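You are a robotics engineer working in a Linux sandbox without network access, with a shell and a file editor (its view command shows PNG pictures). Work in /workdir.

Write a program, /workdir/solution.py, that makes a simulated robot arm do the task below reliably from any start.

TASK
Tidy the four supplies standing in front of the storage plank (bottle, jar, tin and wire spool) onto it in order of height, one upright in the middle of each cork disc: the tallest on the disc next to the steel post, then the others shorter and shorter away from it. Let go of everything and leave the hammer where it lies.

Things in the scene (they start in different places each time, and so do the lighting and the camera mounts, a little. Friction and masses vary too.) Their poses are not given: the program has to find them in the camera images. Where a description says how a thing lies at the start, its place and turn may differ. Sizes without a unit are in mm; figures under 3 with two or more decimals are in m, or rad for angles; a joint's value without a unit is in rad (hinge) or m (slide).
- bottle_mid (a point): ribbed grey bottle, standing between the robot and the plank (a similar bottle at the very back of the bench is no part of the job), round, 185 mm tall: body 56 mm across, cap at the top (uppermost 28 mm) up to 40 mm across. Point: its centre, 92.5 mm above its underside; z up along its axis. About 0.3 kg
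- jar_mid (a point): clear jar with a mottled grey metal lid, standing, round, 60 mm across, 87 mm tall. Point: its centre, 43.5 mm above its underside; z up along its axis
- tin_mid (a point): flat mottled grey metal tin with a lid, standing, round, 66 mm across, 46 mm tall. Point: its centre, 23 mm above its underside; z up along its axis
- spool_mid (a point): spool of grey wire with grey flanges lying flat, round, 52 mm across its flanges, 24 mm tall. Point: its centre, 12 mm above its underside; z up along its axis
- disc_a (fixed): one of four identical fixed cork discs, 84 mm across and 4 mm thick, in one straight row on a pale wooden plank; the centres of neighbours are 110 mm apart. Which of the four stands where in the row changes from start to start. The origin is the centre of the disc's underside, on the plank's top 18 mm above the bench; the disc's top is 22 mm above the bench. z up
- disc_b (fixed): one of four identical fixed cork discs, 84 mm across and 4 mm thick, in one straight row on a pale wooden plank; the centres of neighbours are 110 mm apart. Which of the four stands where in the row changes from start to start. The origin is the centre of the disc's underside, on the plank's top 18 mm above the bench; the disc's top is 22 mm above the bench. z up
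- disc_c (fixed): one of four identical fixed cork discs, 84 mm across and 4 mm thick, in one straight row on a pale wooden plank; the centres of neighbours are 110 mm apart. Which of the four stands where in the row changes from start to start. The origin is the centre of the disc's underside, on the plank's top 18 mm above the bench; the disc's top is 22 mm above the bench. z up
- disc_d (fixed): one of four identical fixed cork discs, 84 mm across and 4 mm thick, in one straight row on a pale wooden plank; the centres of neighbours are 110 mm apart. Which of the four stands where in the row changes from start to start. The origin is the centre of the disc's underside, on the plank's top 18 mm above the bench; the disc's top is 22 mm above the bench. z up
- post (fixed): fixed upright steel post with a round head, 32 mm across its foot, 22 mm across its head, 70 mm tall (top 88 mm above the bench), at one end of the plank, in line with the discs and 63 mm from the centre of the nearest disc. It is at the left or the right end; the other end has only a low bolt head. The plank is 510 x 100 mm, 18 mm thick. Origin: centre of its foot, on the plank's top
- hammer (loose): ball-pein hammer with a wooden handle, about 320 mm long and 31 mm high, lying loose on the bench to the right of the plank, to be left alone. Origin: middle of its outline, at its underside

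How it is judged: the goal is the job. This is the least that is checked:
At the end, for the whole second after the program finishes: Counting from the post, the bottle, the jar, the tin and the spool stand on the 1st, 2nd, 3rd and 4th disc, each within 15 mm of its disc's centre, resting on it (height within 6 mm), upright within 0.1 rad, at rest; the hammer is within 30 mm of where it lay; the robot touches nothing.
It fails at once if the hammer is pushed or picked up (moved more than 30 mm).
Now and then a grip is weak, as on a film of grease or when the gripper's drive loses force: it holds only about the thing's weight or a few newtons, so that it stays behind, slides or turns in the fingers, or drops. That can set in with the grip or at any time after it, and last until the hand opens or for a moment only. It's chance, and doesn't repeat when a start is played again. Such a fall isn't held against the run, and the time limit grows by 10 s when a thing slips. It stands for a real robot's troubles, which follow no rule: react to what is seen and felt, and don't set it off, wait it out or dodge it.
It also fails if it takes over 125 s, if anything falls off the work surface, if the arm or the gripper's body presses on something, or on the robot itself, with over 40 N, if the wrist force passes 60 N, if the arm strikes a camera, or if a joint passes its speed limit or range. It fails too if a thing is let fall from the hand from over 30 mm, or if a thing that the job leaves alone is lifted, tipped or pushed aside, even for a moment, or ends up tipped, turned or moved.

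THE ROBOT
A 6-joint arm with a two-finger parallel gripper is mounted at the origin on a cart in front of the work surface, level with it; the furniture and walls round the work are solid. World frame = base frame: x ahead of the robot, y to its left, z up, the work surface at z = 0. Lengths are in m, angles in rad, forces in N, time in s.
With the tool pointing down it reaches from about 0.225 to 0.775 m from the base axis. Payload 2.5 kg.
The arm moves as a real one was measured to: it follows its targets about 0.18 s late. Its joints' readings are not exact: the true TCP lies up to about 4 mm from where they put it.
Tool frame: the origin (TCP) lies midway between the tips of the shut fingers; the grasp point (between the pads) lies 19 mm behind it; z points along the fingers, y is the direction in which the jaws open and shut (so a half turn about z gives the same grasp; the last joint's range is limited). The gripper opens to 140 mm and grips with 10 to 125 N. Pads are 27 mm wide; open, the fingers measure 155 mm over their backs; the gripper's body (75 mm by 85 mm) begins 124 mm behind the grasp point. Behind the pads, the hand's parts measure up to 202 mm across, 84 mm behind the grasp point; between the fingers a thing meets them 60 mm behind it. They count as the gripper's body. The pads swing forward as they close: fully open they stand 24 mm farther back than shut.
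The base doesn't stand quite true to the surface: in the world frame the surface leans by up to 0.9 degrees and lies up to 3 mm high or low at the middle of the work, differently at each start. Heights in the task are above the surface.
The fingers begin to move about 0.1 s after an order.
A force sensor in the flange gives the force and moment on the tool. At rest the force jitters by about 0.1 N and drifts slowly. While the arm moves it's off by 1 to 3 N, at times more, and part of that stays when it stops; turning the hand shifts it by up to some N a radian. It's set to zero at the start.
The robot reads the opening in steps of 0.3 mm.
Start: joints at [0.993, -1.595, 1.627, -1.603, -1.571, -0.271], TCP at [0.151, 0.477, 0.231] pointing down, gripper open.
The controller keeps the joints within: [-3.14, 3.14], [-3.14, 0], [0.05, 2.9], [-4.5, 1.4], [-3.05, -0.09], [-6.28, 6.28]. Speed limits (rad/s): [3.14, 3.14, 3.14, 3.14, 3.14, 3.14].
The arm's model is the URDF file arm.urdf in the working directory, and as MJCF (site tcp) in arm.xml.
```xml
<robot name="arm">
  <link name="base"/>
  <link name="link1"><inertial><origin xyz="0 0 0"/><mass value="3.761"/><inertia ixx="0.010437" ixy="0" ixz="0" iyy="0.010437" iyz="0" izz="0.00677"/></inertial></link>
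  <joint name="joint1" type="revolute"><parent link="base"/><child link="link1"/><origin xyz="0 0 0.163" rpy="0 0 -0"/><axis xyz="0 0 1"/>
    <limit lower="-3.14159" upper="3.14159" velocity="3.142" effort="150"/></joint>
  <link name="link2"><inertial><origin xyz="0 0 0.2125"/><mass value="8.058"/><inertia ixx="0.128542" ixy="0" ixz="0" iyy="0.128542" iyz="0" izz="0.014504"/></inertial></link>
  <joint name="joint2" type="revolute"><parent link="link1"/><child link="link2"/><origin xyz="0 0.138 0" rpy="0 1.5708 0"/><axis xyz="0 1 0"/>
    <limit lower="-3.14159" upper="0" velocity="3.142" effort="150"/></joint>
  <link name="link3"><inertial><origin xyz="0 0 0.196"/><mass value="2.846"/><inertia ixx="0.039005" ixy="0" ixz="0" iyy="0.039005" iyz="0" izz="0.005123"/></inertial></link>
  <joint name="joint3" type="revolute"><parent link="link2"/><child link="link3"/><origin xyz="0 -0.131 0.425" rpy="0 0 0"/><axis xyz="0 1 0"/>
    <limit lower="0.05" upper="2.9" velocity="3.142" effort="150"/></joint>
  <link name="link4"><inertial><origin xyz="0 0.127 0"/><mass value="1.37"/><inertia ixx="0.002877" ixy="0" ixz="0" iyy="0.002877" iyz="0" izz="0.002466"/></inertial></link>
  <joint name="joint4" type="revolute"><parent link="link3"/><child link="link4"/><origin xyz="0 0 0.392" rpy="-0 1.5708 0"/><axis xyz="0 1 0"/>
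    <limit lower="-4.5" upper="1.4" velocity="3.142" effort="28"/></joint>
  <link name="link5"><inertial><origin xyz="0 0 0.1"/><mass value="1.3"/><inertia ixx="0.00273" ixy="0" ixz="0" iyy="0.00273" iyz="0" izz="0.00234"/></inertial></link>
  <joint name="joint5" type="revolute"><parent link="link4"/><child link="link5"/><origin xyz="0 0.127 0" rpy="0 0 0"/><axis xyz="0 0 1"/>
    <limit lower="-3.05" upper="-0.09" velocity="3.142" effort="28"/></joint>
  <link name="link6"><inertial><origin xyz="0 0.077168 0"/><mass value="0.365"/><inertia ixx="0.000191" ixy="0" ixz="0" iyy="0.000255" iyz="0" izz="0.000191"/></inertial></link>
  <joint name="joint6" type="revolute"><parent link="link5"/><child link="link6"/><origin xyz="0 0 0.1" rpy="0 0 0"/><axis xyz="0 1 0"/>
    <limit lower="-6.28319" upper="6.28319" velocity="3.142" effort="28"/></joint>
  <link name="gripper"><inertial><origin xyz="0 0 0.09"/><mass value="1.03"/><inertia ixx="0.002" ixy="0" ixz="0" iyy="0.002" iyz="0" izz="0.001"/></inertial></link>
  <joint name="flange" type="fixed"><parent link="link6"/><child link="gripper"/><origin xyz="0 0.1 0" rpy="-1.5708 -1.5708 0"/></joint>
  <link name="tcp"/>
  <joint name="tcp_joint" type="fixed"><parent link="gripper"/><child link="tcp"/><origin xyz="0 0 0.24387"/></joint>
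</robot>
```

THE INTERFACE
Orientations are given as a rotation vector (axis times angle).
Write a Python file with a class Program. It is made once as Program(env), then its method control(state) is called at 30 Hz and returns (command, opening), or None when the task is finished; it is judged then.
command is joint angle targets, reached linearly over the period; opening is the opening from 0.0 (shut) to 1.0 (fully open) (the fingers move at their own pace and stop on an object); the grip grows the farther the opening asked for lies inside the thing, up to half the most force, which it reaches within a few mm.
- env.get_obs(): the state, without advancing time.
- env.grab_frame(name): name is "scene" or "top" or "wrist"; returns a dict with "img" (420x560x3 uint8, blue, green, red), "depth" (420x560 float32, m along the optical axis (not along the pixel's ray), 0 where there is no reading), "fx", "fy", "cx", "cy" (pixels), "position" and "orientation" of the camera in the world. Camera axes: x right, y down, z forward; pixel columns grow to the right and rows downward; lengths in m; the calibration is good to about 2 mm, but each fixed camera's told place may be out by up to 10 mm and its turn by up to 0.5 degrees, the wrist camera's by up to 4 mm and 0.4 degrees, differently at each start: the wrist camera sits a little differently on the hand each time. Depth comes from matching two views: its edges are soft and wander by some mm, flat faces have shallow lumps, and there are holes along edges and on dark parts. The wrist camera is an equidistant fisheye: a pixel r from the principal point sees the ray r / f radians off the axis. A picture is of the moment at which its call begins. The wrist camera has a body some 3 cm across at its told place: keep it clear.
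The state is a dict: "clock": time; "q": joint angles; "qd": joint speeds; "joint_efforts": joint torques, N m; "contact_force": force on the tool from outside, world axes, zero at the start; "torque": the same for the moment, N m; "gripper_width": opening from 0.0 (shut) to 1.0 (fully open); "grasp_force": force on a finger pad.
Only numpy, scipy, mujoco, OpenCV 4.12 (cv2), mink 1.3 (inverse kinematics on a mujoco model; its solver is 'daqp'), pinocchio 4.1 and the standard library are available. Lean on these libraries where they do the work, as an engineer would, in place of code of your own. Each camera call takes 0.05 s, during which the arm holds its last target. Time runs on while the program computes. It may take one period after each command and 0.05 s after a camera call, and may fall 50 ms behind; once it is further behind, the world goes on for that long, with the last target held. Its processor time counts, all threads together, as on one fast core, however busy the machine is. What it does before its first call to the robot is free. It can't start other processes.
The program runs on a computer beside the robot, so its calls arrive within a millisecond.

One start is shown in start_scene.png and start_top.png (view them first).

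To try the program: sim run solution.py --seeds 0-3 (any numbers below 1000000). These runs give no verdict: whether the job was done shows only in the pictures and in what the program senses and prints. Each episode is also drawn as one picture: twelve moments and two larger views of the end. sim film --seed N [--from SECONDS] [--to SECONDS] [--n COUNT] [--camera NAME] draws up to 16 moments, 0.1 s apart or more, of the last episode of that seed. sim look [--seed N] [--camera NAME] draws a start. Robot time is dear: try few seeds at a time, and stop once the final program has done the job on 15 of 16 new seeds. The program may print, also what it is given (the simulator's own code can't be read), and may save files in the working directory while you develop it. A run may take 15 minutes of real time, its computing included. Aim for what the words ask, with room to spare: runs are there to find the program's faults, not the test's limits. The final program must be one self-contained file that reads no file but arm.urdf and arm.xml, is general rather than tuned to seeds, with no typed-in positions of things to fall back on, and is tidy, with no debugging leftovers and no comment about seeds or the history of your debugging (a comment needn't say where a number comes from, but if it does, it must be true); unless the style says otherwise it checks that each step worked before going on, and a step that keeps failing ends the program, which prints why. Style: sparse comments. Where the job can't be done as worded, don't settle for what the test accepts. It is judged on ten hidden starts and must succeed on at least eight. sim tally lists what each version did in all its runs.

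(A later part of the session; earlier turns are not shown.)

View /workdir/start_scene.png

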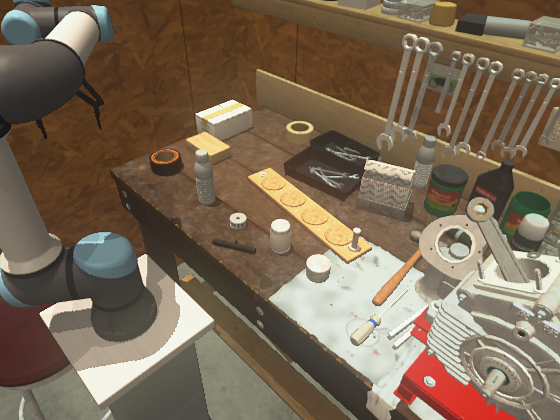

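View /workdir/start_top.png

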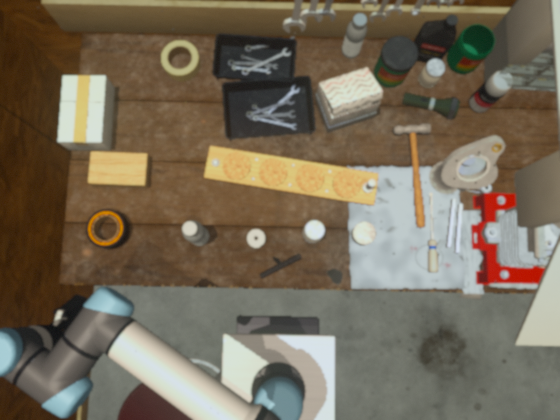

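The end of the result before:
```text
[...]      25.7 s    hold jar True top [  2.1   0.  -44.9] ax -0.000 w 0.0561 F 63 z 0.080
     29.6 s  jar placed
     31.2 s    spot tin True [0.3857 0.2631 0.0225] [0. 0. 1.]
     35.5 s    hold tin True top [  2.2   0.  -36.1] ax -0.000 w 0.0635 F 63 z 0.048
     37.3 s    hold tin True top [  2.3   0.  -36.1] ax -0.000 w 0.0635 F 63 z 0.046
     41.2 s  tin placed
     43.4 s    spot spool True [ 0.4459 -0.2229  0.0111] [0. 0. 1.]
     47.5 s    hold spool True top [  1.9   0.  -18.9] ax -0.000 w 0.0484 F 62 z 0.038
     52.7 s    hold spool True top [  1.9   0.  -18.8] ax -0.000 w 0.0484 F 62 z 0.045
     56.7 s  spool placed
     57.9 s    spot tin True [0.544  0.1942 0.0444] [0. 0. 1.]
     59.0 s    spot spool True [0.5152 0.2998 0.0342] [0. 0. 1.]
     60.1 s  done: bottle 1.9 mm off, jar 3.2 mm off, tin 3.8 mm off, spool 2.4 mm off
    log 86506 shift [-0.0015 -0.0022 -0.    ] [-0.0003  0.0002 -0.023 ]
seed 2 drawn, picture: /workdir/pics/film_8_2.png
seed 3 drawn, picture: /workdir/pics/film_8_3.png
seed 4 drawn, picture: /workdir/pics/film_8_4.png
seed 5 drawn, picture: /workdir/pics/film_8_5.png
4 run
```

```bash
cd /workdir; cat > dev/an.py <<'E'
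import sys;sys.path.insert(0,'dev')
from rp import *
for k in sys.argv[1:]:
  p,L,F=load(k);p.env.i=3;print(k,p.plank)
  while p.env.i<len(F):
    sh=p.wrist_shot();R=sh[2]
    P=p.in_tool(sh[0]);P=P[(P[:,2]>-.06)&(P[:,2]<-.03)&(abs(P[:,0])<.01)&(abs(P[:,1])<.085)]
    if sh[1][2]<.23: continue
    v=p.wrist_view(sh)
    pl=fit_plank(v,p.plank);along=np.clip(p.plank.local(sh[1][:2])[0],-.165,.165)
    d=pl.at(along)-p.plank.at(along)
    print('%.1f'%p.arm.state['clock'],sh[1],'yaw %.2f'%np.arctan2(R[1,0],R[0,0]),'dplank',1000*d.round(4),'%.4f'%(pl.angle-p.plank.angle),'pad %.1f'%(500*(np.median(P[P[:,1]>0,1])+np.median(P[P[:,1]<0,1]))) if p.arm.width()>.13 else '',*[f"{s.name}{(1000*(c[:2]-pl.at(a))).round(1)}" for s,a in zip(p.supplies,DISC_ALONG) for c in find_standing(v,s,pl) if np.linalg.norm(c[:2]-s.disc)<.02])
E
python3 dev/an.py 52922 82664 86506; python3 dev/tr.py 52922 24.2 25.6 3;python3 dev/tr.py 52922 54.3 58 5
```

View /workdir/pics/film_8_2.png

```text
52922 Plank(centre=array([ 0.6069, -0.0303]), angle=np.float64(1.6274314777067307))
3.2 [ 0.6204 -0.0261  0.32  ] yaw -3.13 dplank [ 0. -0.] -0.0012 pad 0.0
6.3 [ 0.6204 -0.0261  0.32  ] yaw 0.02 dplank [-0.  -0.1] 0.0006 pad 0.0
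7.6 [ 0.4827 -0.1682  0.32  ] yaw 0.02 dplank [-5.1  7.8] -0.0014 pad 0.1
10.4 [0.4767 0.318  0.245 ] yaw 0.06 dplank [15.   2.8] 0.0019 pad -0.0
20.1 [0.5291 0.1418 0.2451] yaw 0.06 dplank [7.2 1.5] 0.0005  bottle[-9.8 -2.1]
21.4 [ 0.4275 -0.083   0.245 ] yaw 0.06 dplank [-1.5  9.5] -0.0004  bottle[-11.2  -6.4]
27.2 [ 0.4308 -0.081   0.245 ] yaw 0.06 dplank [-1.5  9. ] -0.0008  bottle[-10.3  -6.7]
36.9 [0.576  0.0873 0.245 ] yaw -0.99 dplank [5.  0.9] 0.0031  bottle[-10.   -5.4] jar[-5.3  0. ]
38.3 [0.3672 0.0443 0.2451] yaw 0.05 dplank [2.8 9.8] 0.0013 
48.7 [ 0.5718 -0.0283  0.245 ] yaw -0.82 dplank [0.2 2.2] 0.0008  jar[-3.8 -1.3] tin[-1.  -0.1]
50.2 [ 0.3314 -0.1874  0.245 ] yaw 0.06 dplank [-2.2 14. ] 0.0105 
60.3 [ 0.5687 -0.1455  0.2451] yaw -0.64 dplank [-4.3  3.7] 0.0041  tin[-0.2 -1.4] spool[ 3.5 -1.4]
61.5 [0.5354 0.0317 0.3199] yaw 0.06 dplank [2.1 3. ] 0.0009  bottle[-8.6 -4.3] jar[-4.3 -0.1] tin[-0.7  1.2] spool[3.9 0.2]
82664 Plank(centre=array([0.6274, 0.0027]), angle=np.float64(4.643489785124871))
3.2 [0.6239 0.0041 0.32  ] yaw 3.01 dplank [0.  0.1] 0.0001 pad -0.0
6.2 [0.6239 0.0041 0.32  ] yaw -0.13 dplank [-0. -0.] -0.0004 pad -0.0
7.6 [ 0.4665 -0.1158  0.32  ] yaw -0.13 dplank [-7.3 10.8] -0.0020 pad -0.1
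9.2 [ 0.3919 -0.115   0.2453] yaw -0.07 dplank [-6.7 15.7] -0.0002 pad -0.2
18.1 [ 0.5493 -0.1461  0.2451] yaw -0.07 dplank [-8.  6.] 0.0002  bottle[ 6.7 -4.9]
20.1 [0.3877 0.2929 0.245 ] yaw -0.07 dplank [16.5 11. ] 0.0017 
32.0 [ 0.5764 -0.102   0.245 ] yaw 0.98 dplank [-5.3  3.5] -0.0023  jar[ 1.  -2.6]
33.4 [ 0.3466 -0.2309  0.245 ] yaw -0.07 dplank [-12.9  18. ] -0.0006 
46.5 [0.6004 0.1189 0.245 ] yaw -0.94 dplank [7. 1.] 0.0034  jar[ 1.1 -0.4] tin[-6.4  1.1]
47.8 [0.4329 0.0013 0.2451] yaw -0.07 dplank [-0.4 11.3] 0.0015  tin[-10.6   1. ]
53.3 [0.4401 0.0017 0.245 ] yaw -0.07 dplank [-0.2 10.9] 0.0014  jar[-8.7 -1.9] tin[-7.9  1. ]
63.5 [0.5978 0.2223 0.245 ] yaw -0.77 dplank [12.6  0.1] 0.0052  tin[-6.1  3. ] spool[-11.8   1.5]
65.0 [ 0.5567 -0.036   0.3199] yaw -0.07 dplank [-2.5  4.2] 0.0006  bottle[ 7.1 -1.9] jar[ 1.2 -2.5] tin[-6.   0.8] spool[-11.4   0.8]
66.1 [0.5556 0.0781 0.2452] yaw -0.07 dplank [4.5 3.2] 0.0012  bottle[6.6 2.7] jar[ 1.5 -0.4] tin[-6.2  1.7] spool[-11.9   1.4]
67.1 [0.5577 0.1879 0.245 ] yaw -0.07 dplank [10.7  2. ] 0.0013  jar[0.8 0.8] tin[-5.5  3.4] spool[-11.9   1.8]
86506 Plank(centre=array([0.5634, 0.1382]), angle=np.float64(4.9320642051788575))
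3.1 [0.568  0.1391 0.32  ] yaw -2.97 dplank [ 0. -0.] 0.0001 pad 0.2
6.2 [0.5681 0.1391 0.32  ] yaw 0.17 dplank [-0.   0.3] 0.0002 pad 0.2
7.5 [ 0.4541 -0.0227  0.32  ] yaw 0.17 dplank [-7.3  6.7] -0.0042 pad 0.2
9.0 [0.3996 0.009  0.2453] yaw 0.22 dplank [-5.2  8.8] -0.0014 pad 0.3
17.7 [ 0.5308 -0.0266  0.2451] yaw 0.22 dplank [-6.8  3.7] -0.0021  bottle[ 5.2 -5. ]
18.8 [ 0.4306 -0.1281  0.245 ] yaw 0.22 dplank [-10.7   9. ] -0.0028 
29.6 [0.5442 0.0233 0.245 ] yaw 1.27 dplank [-4.4  2. ] -0.0027  jar[-0.6 -3.4]
31.2 [0.3058 0.2549 0.245 ] yaw 0.22 dplank [5.  8.1] 0.0014 
41.2 [0.5044 0.2419 0.245 ] yaw -0.65 dplank [5.  1.7] 0.0009  jar[-1.3 -1.8] tin[-6.1 -0.5]
43.4 [ 0.3856 -0.2312  0.245 ] yaw 0.22 dplank [-14.3  10.9] -0.0037 
56.7 [0.4773 0.2523 0.2451] yaw 0.92 dplank [5.7 1.4] -0.0044  bottle[4.7 0.9] jar[5.  1.6] tin[-5.3  2.4] spool[-10.1  -1.2]
57.9 [0.5066 0.081  0.3199] yaw 0.22 dplank [-2.4  2.6] -0.0016  bottle[ 4.4 -2. ] jar[-0.7 -2.6] tin[-5.2 -0.3] spool[-10.1  -2.1]
59.0 [0.4753 0.1901 0.2452] yaw 0.22 dplank [2.6 3.5] -0.0005  bottle[3.3 1.4] jar[-0.9 -1.8] tin[-5.3 -0.8] spool[-9.6 -2.4]
60.1 [0.4465 0.2956 0.245 ] yaw 0.22 dplank [7.5 3. ] -0.0008  jar[-1.2 -0.5] tin[-5.6  1.3] spool[-9.8 -2.2]
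24.23 [ 0.499  -0.0884  0.0377] 0.0375 F [-1.6 -1.3  0.6] w 83.9/74.4 g 0.0 tidy/transfer/ramp_jaws
24.32 [ 0.499  -0.0884  0.0376] 0.0375 F [-1.8 -1.2  0.5] w 77.0/67.5 g 0.0 tidy/transfer/ramp_jaws
24.43 [ 0.499  -0.0884  0.0375] 0.0375 F [-1.8 -1.4  0.6] w 70.1/60.6 g 0.0 tidy/transfer/ramp_jaws
24.52 [ 0.499  -0.0885  0.0376] 0.0375 F [-2.  -1.2  0.4] w 63.2/53.6 g 0.0 tidy/transfer/ramp_jaws
24.62 [ 0.4993 -0.0885  0.0379] 0.0375 F [-2.8 -1.4  7.3] w 57.2/49.0 g 30.9 tidy/transfer/wait
24.73 [ 0.4995 -0.0886  0.0382] 0.0375 F [-2.9 -1.7  9.8] w 55.8/49.0 g 61.6 tidy/transfer/wait
24.82 [ 0.4995 -0.0886  0.0381] 0.0375 F [-2.2 -1.9  8.4] w 55.5/49.0 g 62.1 tidy/transfer/wait
24.93 [ 0.4992 -0.0885  0.0378] 0.0375 F [-0.8 -2.2  2.5] w 58.0/49.0 g 15.9 y/transfer/release/ramp_jaws
25.02 [ 0.4992 -0.0885  0.0377] 0.0375 F [-0.9 -2.3  2.2] w 58.0/55.4 g 14.9 y/transfer/release/ramp_jaws
25.12 [ 0.4995 -0.0886  0.0381] 0.0375 F [-0.9 -1.7  7.3] w 55.5/61.9 g 62.5 y/transfer/release/ramp_jaws
25.23 [ 0.499  -0.0884  0.0376] 0.0375 F [-1.9 -1.8 -0.2] w 59.4/86.0 g 0.0 tidy/transfer/release/wait
25.32 [ 0.499  -0.0884  0.0375] 0.0375 F [-1.8 -1.5 -0. ] w 69.9/86.0 g 0.0 tidy/transfer/release/wait
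25.43 [ 0.499  -0.0884  0.0375] 0.0375 F [-2.  -1.7 -0.1] w 85.8/86.0 g 0.0 tidy/transfer/release/wait
25.52 [ 0.499  -0.0884  0.0375] 0.0448 F [-1.8 -1.6 -0. ] w 86.1/86.0 g 0.0 tidy/withdraw/move/step_to
54.31 [ 0.3997 -0.1884  0.0368] 0.0377 F [-2.1 -1.3 -2.1] w 48.4/41.0 g 62.0 /transfer/carry/move/step_to
54.52 [ 0.4001 -0.1884  0.0375] 0.0377 F [-2.5 -1.2 -2.4] w 48.7/41.0 g 54.9 /transfer/carry/move/step_to
54.69 [ 0.4048 -0.1885  0.0376] 0.0376 F [-2.6 -1.5 -2.3] w 48.7/41.0 g 54.9 /transfer/carry/move/step_to
54.86 [ 0.4165 -0.1889  0.0376] 0.0375 F [-2.8 -1.3 -1.9] w 48.7/41.0 g 54.9 /transfer/carry/move/step_to
55.02 [ 0.4349 -0.1896  0.0375] 0.0374 F [-2.8 -0.9 -2. ] w 48.7/41.0 g 54.9 /transfer/carry/move/step_to
55.19 [ 0.4589 -0.1904  0.0375] 0.0372 F [-2.9 -1.5 -2.2] w 48.7/41.0 g 54.9 /transfer/carry/move/step_to
55.36 [ 0.4866 -0.1914  0.0374] 0.0370 F [-2.3 -1.7 -2.3] w 48.7/41.0 g 54.9 /transfer/carry/move/step_to
55.52 [ 0.5158 -0.1923  0.0372] 0.0369 F [-2.6 -1.1 -2.7] w 48.7/41.0 g 54.9 /transfer/carry/move/step_to
55.69 [ 0.5445 -0.1931  0.037 ] 0.0367 F [-3.6 -0.8 -2.7] w 48.7/41.0 g 54.9 /transfer/carry/move/step_to
55.86 [ 0.5705 -0.1938  0.0368] 0.0366 F [-3.6 -1.3 -1.1] w 48.7/41.0 g 54.9 /transfer/carry/move/step_to
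56.02 [ 0.5916 -0.1944  0.0365] 0.0366 F [-3.5 -1.6 -2.6] w 48.7/41.0 g 54.9 /transfer/carry/move/step_to
56.19 [ 0.6065 -0.1947  0.0364] 0.0365 F [-2.8 -0.6 -1.9] w 48.7/41.0 g 54.9 /transfer/carry/move/step_to
56.36 [ 0.6139 -0.1949  0.0363] 0.0365 F [-3.1 -1.1 -2.3] w 48.7/41.0 g 54.9 /transfer/carry/move/step_to
56.58 [ 0.6159 -0.195   0.0363] 0.0354 F [-3.9 -0.3 -2.2] w 48.7/41.0 g 54.9 /transfer/carry/move/step_to
56.74 [ 0.616  -0.1949  0.0352] 0.0302 F [-3.8 -0.8 -2.1] w 48.7/41.0 g 54.9 /transfer/carry/move/step_to
56.91 [ 0.6155 -0.1945  0.0311] 0.0263 F [-2.8 -0.7 -2.5] w 48.7/41.0 g 54.9 /transfer/carry/move/step_to
57.08 [ 0.615  -0.1942  0.0272] 0.0262 F [-3.3 -0.9 -1.8] w 48.7/41.0 g 54.9 /transfer/carry/move/step_to
57.24 [ 0.6149 -0.1941  0.0262] 0.0262 F [-3.5 -0.9 -2.1] w 48.7/41.0 g 54.9 /transfer/carry/move/step_to
57.41 [ 0.6149 -0.1941  0.0258] 0.0242 F [-3.3 -0.8 -1.9] w 48.7/41.0 g 54.9 fer/carry/touch_down/step_to
57.58 [ 0.6149 -0.1941  0.0243] 0.0222 F [-3.6 -0.4 -1.9] w 48.7/41.0 g 54.9 fer/carry/touch_down/step_to
57.74 [ 0.6151 -0.1942  0.0227] 0.0228 F [-5.9  0.1  6.2] w 48.7/41.0 g 54.6 r/carry/touch_down/halt/wait
57.91 [ 0.6151 -0.1942  0.0227] 0.0228 F [-3.2 -0.9  0.1] w 48.7/41.0 g 54.3 r/carry/touch_down/halt/wait
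```

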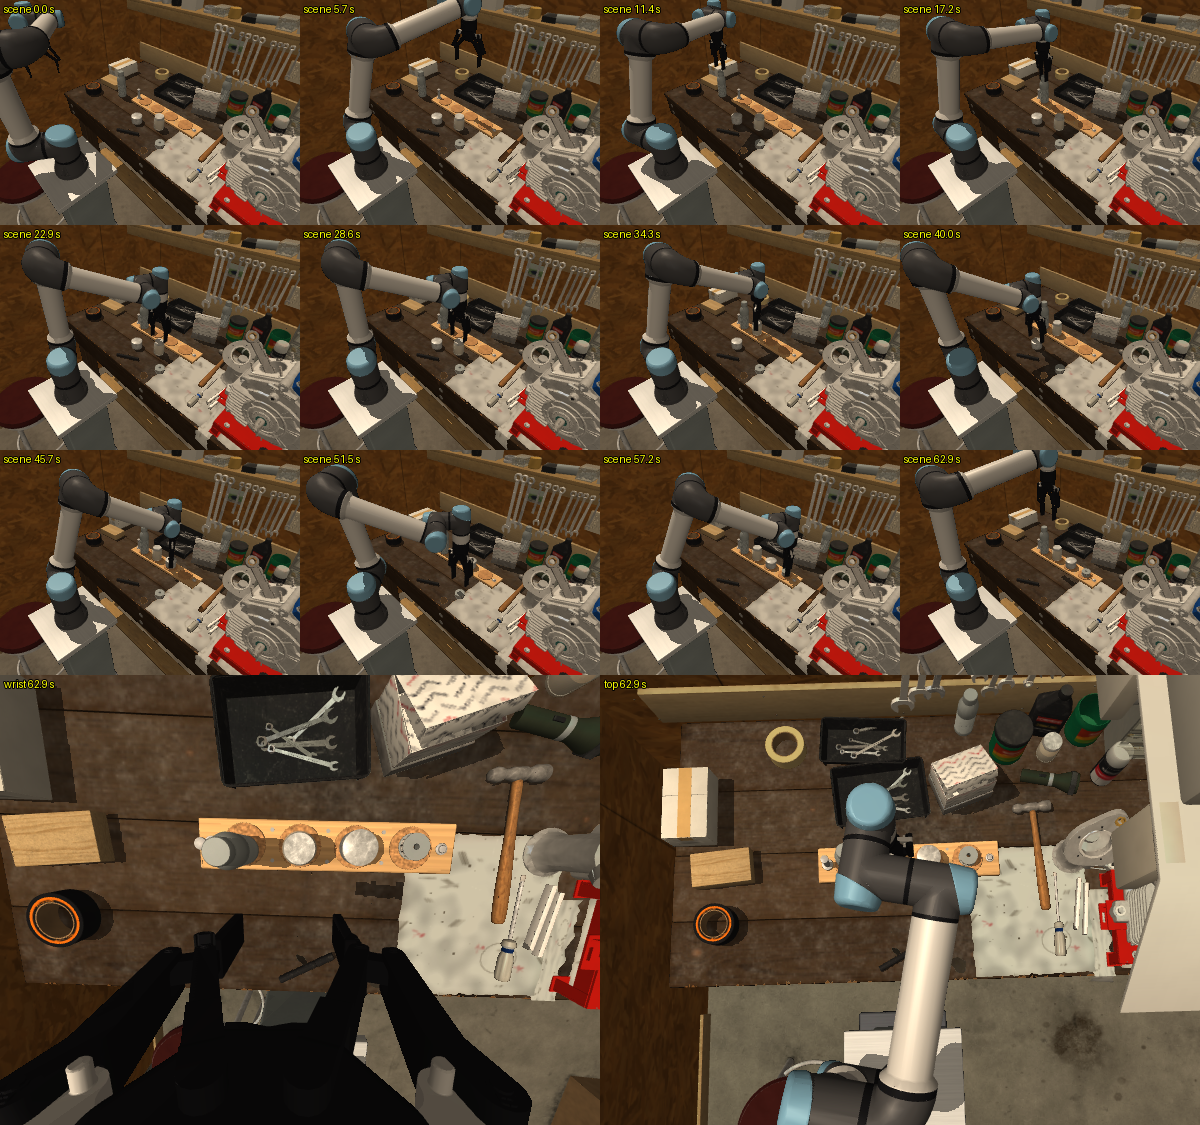

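```bash
cd /workdir; PYTHONPATH=dev python3 - <<'E'
from ed import *
rep("np.cross(np.r_[second.centre - first.centre, 0], step)","np.cross(step, np.r_[second.centre - first.centre, 0])")
rep('''        if np.linalg.norm(self.mount_shift) > 0.015 or np.linalg.norm(tilt + twist) > 0.07:
            raise Failure("the wrist camera's views of the plank disagree")
        return Plank((first.centre + second.centre) / 2, (first.angle + second.angle) / 2)
''','''        plank = Plank((first.centre + second.centre) / 2, (first.angle + second.angle) / 2)
        if np.linalg.norm(fit_plank(self.wrist_view(aside), plank).centre - plank.centre) > 0.006:
            raise Failure("the wrist camera's views of the plank disagree")
        return plank
''')
rep('''        self.camera_offset = rotation.T @ (frame["position"] - position)
        mount = rotation.T @ Rotation.from_rotvec(frame["orientation"]).as_matrix()
        return camera_points(frame, fisheye=True) @ mount.T, position, rotation
''','''        if self.camera_offset is None:
            self.camera_offset = rotation.T @ (frame["position"] - position)
            self.camera_turn = rotation.T @ Rotation.from_rotvec(frame["orientation"]).as_matrix()
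        return camera_points(frame, fisheye=True) @ self.camera_turn.T, position, rotation
''')
rep("self.camera_offset = None","self.camera_offset = self.camera_turn = None")
rep('"""Centres of round level tops of the supply\'s size and height, the best match first."""','"""(mismatch, centre) for each round level top of the supply\'s size and height."""')
rep("    return [centre for _, centre in sorted(found, key=lambda f: f[0])]\n","    return found\n")
between("            in_front = (","            self.rough_map[supply",'''            in_front = [(error, centre) for view in (*views, top) for error, centre in find_standing(view, supply, plank)
                        if (centre[:2] - plank.centre) @ heading(plank.across()) < 0.1
                        and np.linalg.norm(centre[:2]) < 0.8]
            if not in_front:
                raise Failure(f"the {supply.name} was not found")
            supply.centre, supply.axis = min(in_front, key=itemgetter(0))[1], UP
            supply.disc = self.plank.at(along)
''')
rep("max(matches, key=lambda m: m[0])","max(matches, key=itemgetter(0))")
rep("from dataclasses import dataclass\n","from dataclasses import dataclass\nfrom operator import itemgetter\n")
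between("    def spot(","    def locate",'''    def spot(self, view, supply):
        """Updates the supply's pose if the view shows it, and its disc's place if it stands there."""
        standing = [(error, centre) for error, centre in find_standing(view, supply, self.plank)
                    if np.linalg.norm(centre[:2] - supply.centre[:2]) < 0.1]
        if standing:
            pose = min(standing, key=itemgetter(0))[1], UP
        else:
            pose = find_fallen(view, supply, self.obstacles(supply))
        if pose is None:
            return False
        supply.centre, supply.axis = pose
        if supply.miss() < DISC_RADIUS:
            supply.disc = fit_plank(view, self.plank).at(DISC_ALONG[self.supplies.index(supply)])
        return True

''')
rep('''    middle = np.array([np.percentile(face[:, 0], [2, 98]).mean(), 0.0])
''','''    far, near = np.percentile(face[:, 0], [2, 98])
    middle = np.array([(far - FAR_RIM_LOSS + near) / 2, 0.0])
''')
rep("CELL = 0.002\n","FAR_RIM_LOSS = 0.004  # strip of a held supply's top that is lost in the depth edge\nCELL = 0.002\n")
rep('''        yield from arm.ramp_jaws(grip.width - SQUEEZE)
        yield from arm.wait(0.3)
        if arm.firm() and arm.width() < grip.width + 0.005:
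''','''        if (yield from arm.grasp(grip.width)):
''')
rep('''    def release(self''','''    def grasp(self, width):
        """Closes on a thing of that width; whether it is felt firmly between the pads."""
        yield from self.ramp_jaws(width - SQUEEZE)
        yield from self.wait(0.3)
        return self.firm() and self.width() < width + 0.005

    def release(self''')
between("    def carry(",None,'''    def watcher(self, supply, grip):
        """A test for a move: has the supply dropped, slid, turned or met something, or the grip gone weak?"""
        arm = self.arm
        base, was_firm, looked = grip.base, arm.firm(), arm.state["clock"]

        def upset():
            nonlocal looked
            if arm.state["clock"] > looked + WATCH_PERIOD:
                looked = arm.state["clock"]
                self.check_hold(supply, grip)
            return (not arm.holding() or arm.bumped() or (was_firm and not arm.firm())
                    or np.linalg.norm((grip.base - base) * [0.4, 0, 1]) > 0.006)

        return upset

    def level_ground(self, supply, grip):
        """The spot under the held supply if it could stand there, else None."""
        place = self.arm.locate(grip.base + grip.axis * supply.height)[:2]
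        under = self.obstacles(supply)[np.linalg.norm(GRID - place, axis=-1) < supply.radius + 0.006]
        floor = self.plank.relief(place)
        return np.r_[place, floor] if np.abs(under - floor).max() < 0.0055 else None

    def set_down(self, supply, grip, seat, yaw):
        arm = self.arm
        goal = self.standing_pose(seat, grip, yaw)
        if abs(goal[4] - arm.pose[4]) > 0.02:
            yield from arm.move(np.r_[goal[:2], max(arm.pose[2], goal[2] + CARRY_GAP), goal[3:]], speed=0.12)
        if (yield from arm.move(goal + [0, 0, 0.006, 0, 0], speed=0.07, stop=arm.bumped)):
            yield from arm.touch_down(goal[2] - 0.006)

    def carry(self, supply, grip, yaw):
        arm = self.arm
        for _ in range(4):
            path = self.plan_carry(supply, grip, arm.pose, self.standing_pose(supply.seat(), grip, yaw))
            upset = self.watcher(supply, grip)
            arrived = ((yield from arm.move(np.r_[path[0, :3], arm.pose[3:]], path[0], speed=0.12, stop=upset, settle=0))
                       and (yield from arm.move(*path, speed=0.2, stop=upset, settle=0.2)))
            if not self.check_hold(supply, grip):
                return "it slipped out of the fingers"
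            if arrived:
                yield from self.set_down(supply, grip, supply.seat(), yaw)
                return None
            seat = self.level_ground(supply, grip)
            if seat is not None and grip.by_top:
                yield from self.set_down(supply, grip, seat, arm.pose[3])
                return "the hold became unsure, so it was set down"
        raise Failure(f"the {supply.name} keeps slipping or meeting something on the way")
''')
rep('''    def standing_pose(self, supply, grip, yaw):
        """Hand pose at which the held supply stands upright on its disc."""
        seat = np.r_[supply.disc, plane_z(self.bench, supply.disc) + DISC_TOP]
''','''    def standing_pose(self, seat, grip, yaw):
        """Hand pose at which the held supply stands upright on the seat."""
        seat = seat + plane_z(self.bench, seat) * UP
''')
rep("goals = [self.standing_pose(supply, grip, yaw)","goals = [self.standing_pose(supply.seat(), grip, yaw)")
rep('''    def miss(self):''','''    def seat(self):
        return np.r_[self.disc, DISC_TOP]

    def miss(self):''')
rep('''            middle = grip.base + grip.axis * supply.height / 2
            supply.centre = arm.pose[:3] + hand_rotation(*arm.pose[3:]) @ middle
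''','''            supply.centre = arm.locate(grip.base + grip.axis * supply.height / 2)
''')
rep('''    def solve(self''','''    def locate(self, point):
        return self.pose[:3] + hand_rotation(*self.pose[3:]) @ point

    def solve(self''')
rep('''        return np.linalg.norm(self.forces[-1] - self.forces[0]) > 12
''','''        """Whether a push from the side or from below has just set in."""
        x, y, z = self.forces[-1] - self.forces[0]
        return np.linalg.norm([x, y, max(z, 0)]) > 10
''')
save()
s=open('dev/mk.py').read()
s=s.replace("r=super().check_hold(su,g);s.say(","b=g.base.copy();r=super().check_hold(su,g)\n        if not r or np.linalg.norm(b-g.base)>.0015 or s.arm.state['grasp_force']<45: s.say(").replace('{s.arm.pose[2]:.3f}");return r','{s.arm.pose[2]:.3f}")\n        return r')
open('dev/mk.py','w').write(s)
E
sed -i 's/for c in find_standing/for _,c in find_standing/' dev/an.py; python3 dev/an.py 82664 && python3 dev/mk.py && sim run dev/t.py --seeds 6-10
```

```text
82664 Plank(centre=array([0.6274, 0.0026]), angle=np.float64(4.578860578187084))
3.2 [0.6239 0.0041 0.32  ] yaw 3.01 dplank [-0.1 -0.1] 0.0001 pad -0.1
6.2 [0.6239 0.0041 0.32  ] yaw -0.13 dplank [0.  0.2] -0.0003 pad -0.0
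7.6 [ 0.4665 -0.1158  0.32  ] yaw -0.13 dplank [0.7 0.7] -0.0013 pad -0.0
9.2 [ 0.3919 -0.115   0.2453] yaw -0.07 dplank [1.3 0.9] 0.0002 pad -0.1
18.1 [ 0.5493 -0.1461  0.2451] yaw -0.07 dplank [1.8 1.2] 0.0004  bottle[ 6.5 -5.3]
20.1 [0.3877 0.2929 0.245 ] yaw -0.07 dplank [-1.9 -4.3] 0.0015 
32.0 [ 0.5764 -0.102   0.245 ] yaw 0.98 dplank [1.5 0.4] -0.0023  jar[ 1.2 -2.6]
33.4 [ 0.3466 -0.2309  0.245 ] yaw -0.07 dplank [2.8 0.5] 0.0002 
46.5 [0.6004 0.1189 0.245 ] yaw -0.94 dplank [-0.5 -0.8] 0.0039  jar[ 0.8 -0.6] tin[-6.4  1.5]
47.8 [0.4329 0.0013 0.2451] yaw -0.07 dplank [ 0.1 -1.1] 0.0013  tin[-10.2   2. ]
53.3 [0.4401 0.0017 0.245 ] yaw -0.07 dplank [ 0.2 -0.7] 0.0002  jar[-8.5 -1.4] tin[-8.   0.9]
63.5 [0.5978 0.2223 0.245 ] yaw -0.77 dplank [-1.5 -2.2] 0.0042  tin[-5.9  3.5] spool[-11.5   2.6]
65.0 [ 0.5567 -0.036   0.3199] yaw -0.07 dplank [ 0.  -0.6] 0.0002  bottle[ 7.1 -1.9] jar[ 1.6 -2.1] tin[-6.   1.4] spool[-11.6   2.4]
66.1 [0.5556 0.0781 0.2452] yaw -0.07 dplank [-0.4 -1.2] 0.0016  bottle[6.6 1.5] jar[ 1.6 -0.6] tin[-5.8  1.4] spool[-11.7   1.7]
67.1 [0.5577 0.1879 0.245 ] yaw -0.07 dplank [-1.4 -2.6] 0.0021  jar[1.5 0.3] tin[-5.6  3.7] spool[-11.6   2.7]
seed 6: ran (13.94 s, 0.79 s of it while the program computed)
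  peaks (forces smoothed over 0.04 s; joint_speed as a share of its limit): {'wrist_N': 6.83, 'joint_speed': 0.66}
  printed:
      9.8 s    spot bottle True [ 0.4301 -0.051   0.092 ] [0. 0. 1.]
    Traceback (most recent call last):
      File "/workdir/dev/t.py", line 806, in control
        try: r=super().control(st)
               ~~~~~~~~~~~~~~~^^^^
      File "/workdir/dev/t.py", line 470, in control
        return next(self.steps, None)
      File "/workdir/dev/t.py", line 481, in run
        yield from self.tidy(supply)
      File "/workdir/dev/t.py", line 696, in tidy
        trouble = yield from self.transfer(supply)
                  ^^^^^^^^^^^^^^^^^^^^^^^^^^^^^^^^
      File "/workdir/dev/t.py", line 739, in transfer
        trouble = yield from self.carry(supply, grip, goals[best][3])
                  ^^^^^^^^^^^^^^^^^^^^^^^^^^^^^^^^^^^^^^^^^^^^^^^^^^^
      File "/workdir/dev/t.py", line 781, in carry
        arrived = ((yield from arm.move(np.r_[path[0, :3], arm.pose[3:]], path[0], speed=0.12, stop=upset, settle=0))
                    ^^^^^^^^^^^^^^^^^^^^^^^^^^^^^^^^^^^^^^^^^^^^^^^^^^^^^^^^^^^^^^^^^^^^^^^^^^^^^^^^^^^^^^^^^^^^^^^^
      File "/workdir/dev/t.py", line 406, in move
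        if stop and stop():
                    ~~~~^^
      File "/workdir/dev/t.py", line 753, in upset
        if arm.state["clock"] > looked + WATCH_PERIOD:
                                         ^^^^^^^^^^^^
    NameError: name 'WATCH_PERIOD' is not defined
    
    log 68132 shift [0.0009 0.0003 0.    ] [-0.0031  0.0026  0.0262]
seed 7: ran (13.56 s, 0.81 s of it while the program computed)
  peaks (forces smoothed over 0.04 s; joint_speed as a share of its limit): {'wrist_N': 7.66, 'joint_speed': 0.68}
  printed:
      9.4 s    spot bottle True [ 0.4941 -0.0424  0.093 ] [0. 0. 1.]
    Traceback (most recent call last):
      File "/workdir/dev/t.py", line 806, in control
        try: r=super().control(st)
               ~~~~~~~~~~~~~~~^^^^
      File "/workdir/dev/t.py", line 470, in control
        return next(self.steps, None)
      File "/workdir/dev/t.py", line 481, in run
        yield from self.tidy(supply)
      File "/workdir/dev/t.py", line 696, in tidy
        trouble = yield from self.transfer(supply)
                  ^^^^^^^^^^^^^^^^^^^^^^^^^^^^^^^^
      File "/workdir/dev/t.py", line 739, in transfer
        trouble = yield from self.carry(supply, grip, goals[best][3])
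                  ^^^^^^^^^^^^^^^^^^^^^^^^^^^^^^^^^^^^^^^^^^^^^^^^^^^
      File "/workdir/dev/t.py", line 781, in carry
        arrived = ((yield from arm.move(np.r_[path[0, :3], arm.pose[3:]], path[0], speed=0.12, stop=upset, settle=0))
                    ^^^^^^^^^^^^^^^^^^^^^^^^^^^^^^^^^^^^^^^^^^^^^^^^^^^^^^^^^^^^^^^^^^^^^^^^^^^^^^^^^^^^^^^^^^^^^^^^
      File "/workdir/dev/t.py", line 406, in move
        if stop and stop():
                    ~~~~^^
      File "/workdir/dev/t.py", line 753, in upset
        if arm.state["clock"] > looked + WATCH_PERIOD:
                                         ^^^^^^^^^^^^
    NameError: name 'WATCH_PERIOD' is not defined
    
    log 64693 shift [0.0006 0.0036 0.    ] [0.0009 0.0045 0.0295]
seed 8: ran (13.64 s, 0.76 s of it while the program computed)
  peaks (forces smoothed over 0.04 s; joint_speed as a share of its limit): {'wrist_N': 5.06, 'joint_speed': 0.68}
  printed:
      9.5 s    spot bottle True [ 0.4545 -0.3371  0.091 ] [0. 0. 1.]
    Traceback (most recent call last):
      File "/workdir/dev/t.py", line 806, in control
        try: r=super().control(st)
               ~~~~~~~~~~~~~~~^^^^
      File "/workdir/dev/t.py", line 470, in control
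        return next(self.steps, None)
      File "/workdir/dev/t.py", line 481, in run
        yield from self.tidy(supply)
      File "/workdir/dev/t.py", line 696, in tidy
        trouble = yield from self.transfer(supply)
                  ^^^^^^^^^^^^^^^^^^^^^^^^^^^^^^^^
      File "/workdir/dev/t.py", line 739, in transfer
        trouble = yield from self.carry(supply, grip, goals[best][3])
                  ^^^^^^^^^^^^^^^^^^^^^^^^^^^^^^^^^^^^^^^^^^^^^^^^^^^
      File "/workdir/dev/t.py", line 781, in carry
        arrived = ((yield from arm.move(np.r_[path[0, :3], arm.pose[3:]], path[0], speed=0.12, stop=upset, settle=0))
                    ^^^^^^^^^^^^^^^^^^^^^^^^^^^^^^^^^^^^^^^^^^^^^^^^^^^^^^^^^^^^^^^^^^^^^^^^^^^^^^^^^^^^^^^^^^^^^^^^
      File "/workdir/dev/t.py", line 406, in move
        if stop and stop():
                    ~~~~^^
      File "/workdir/dev/t.py", line 753, in upset
        if arm.state["clock"] > looked + WATCH_PERIOD:
                                         ^^^^^^^^^^^^
    NameError: name 'WATCH_PERIOD' is not defined
    
    log 09751 shift [0.0014 0.0035 0.    ] [0.0025 0.0017 0.0229]
seed 9: ran (13.2 s, 0.82 s of it while the program computed)
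  peaks (forces smoothed over 0.04 s; joint_speed as a share of its limit): {'wrist_N': 6.76, 'joint_speed': 0.72}
  printed:
      9.1 s    spot bottle True [ 0.433  -0.02    0.0922] [0. 0. 1.]
    Traceback (most recent call last):
      File "/workdir/dev/t.py", line 806, in control
        try: r=super().control(st)
               ~~~~~~~~~~~~~~~^^^^
      File "/workdir/dev/t.py", line 470, in control
        return next(self.steps, None)
      File "/workdir/dev/t.py", line 481, in run
        yield from self.tidy(supply)
      File "/workdir/dev/t.py", line 696, in tidy
        trouble = yield from self.transfer(supply)
                  ^^^^^^^^^^^^^^^^^^^^^^^^^^^^^^^^
      File "/workdir/dev/t.py", line 739, in transfer
        trouble = yield from self.carry(supply, grip, goals[best][3])
                  ^^^^^^^^^^^^^^^^^^^^^^^^^^^^^^^^^^^^^^^^^^^^^^^^^^^
      File "/workdir/dev/t.py", line 781, in carry
        arrived = ((yield from arm.move(np.r_[path[0, :3], arm.pose[3:]], path[0], speed=0.12, stop=upset, settle=0))
                    ^^^^^^^^^^^^^^^^^^^^^^^^^^^^^^^^^^^^^^^^^^^^^^^^^^^^^^^^^^^^^^^^^^^^^^^^^^^^^^^^^^^^^^^^^^^^^^^^
      File "/workdir/dev/t.py", line 406, in move
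        if stop and stop():
                    ~~~~^^
      File "/workdir/dev/t.py", line 753, in upset
        if arm.state["clock"] > looked + WATCH_PERIOD:
                                         ^^^^^^^^^^^^
    NameError: name 'WATCH_PERIOD' is not defined
    
    log 82568 shift [ 0.0015  0.0005 -0.    ] [ 0.0005 -0.0037  0.0273]
seed 10: ran (13.35 s, 0.73 s of it while the program computed)
  peaks (forces smoothed over 0.04 s; joint_speed as a share of its limit): {'wrist_N': 7.43, 'joint_speed': 0.67}
  printed:
      9.2 s    spot bottle True [ 0.4337 -0.1468  0.092 ] [0. 0. 1.]
    Traceback (most recent call last):
      File "/workdir/dev/t.py", line 806, in control
        try: r=super().control(st)
               ~~~~~~~~~~~~~~~^^^^
      File "/workdir/dev/t.py", line 470, in control
        return next(self.steps, None)
      File "/workdir/dev/t.py", line 481, in run
        yield from self.tidy(supply)
      File "/workdir/dev/t.py", line 696, in tidy
        trouble = yield from self.transfer(supply)
                  ^^^^^^^^^^^^^^^^^^^^^^^^^^^^^^^^
      File "/workdir/dev/t.py", line 739, in transfer
        trouble = yield from self.carry(supply, grip, goals[best][3])
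                  ^^^^^^^^^^^^^^^^^^^^^^^^^^^^^^^^^^^^^^^^^^^^^^^^^^^
      File "/workdir/dev/t.py", line 781, in carry
        arrived = ((yield from arm.move(np.r_[path[0, :3], arm.pose[3:]], path[0], speed=0.12, stop=upset, settle=0))
                    ^^^^^^^^^^^^^^^^^^^^^^^^^^^^^^^^^^^^^^^^^^^^^^^^^^^^^^^^^^^^^^^^^^^^^^^^^^^^^^^^^^^^^^^^^^^^^^^^
      File "/workdir/dev/t.py", line 406, in move
        if stop and stop():
                    ~~~~^^
      File "/workdir/dev/t.py", line 753, in upset
        if arm.state["clock"] > looked + WATCH_PERIOD:
                                         ^^^^^^^^^^^^
    NameError: name 'WATCH_PERIOD' is not defined
    
    log 84273 shift [0.0025 0.004  0.    ] [-0.0043  0.0008  0.0314]
seed 6 drawn, picture: /workdir/pics/film_13_6.png
seed 7 drawn, picture: /workdir/pics/film_13_7.png
seed 8 drawn, picture: /workdir/pics/film_13_8.png
seed 9 drawn, picture: /workdir/pics/film_13_9.png
seed 10 drawn, picture: /workdir/pics/film_13_10.png
5 run
```

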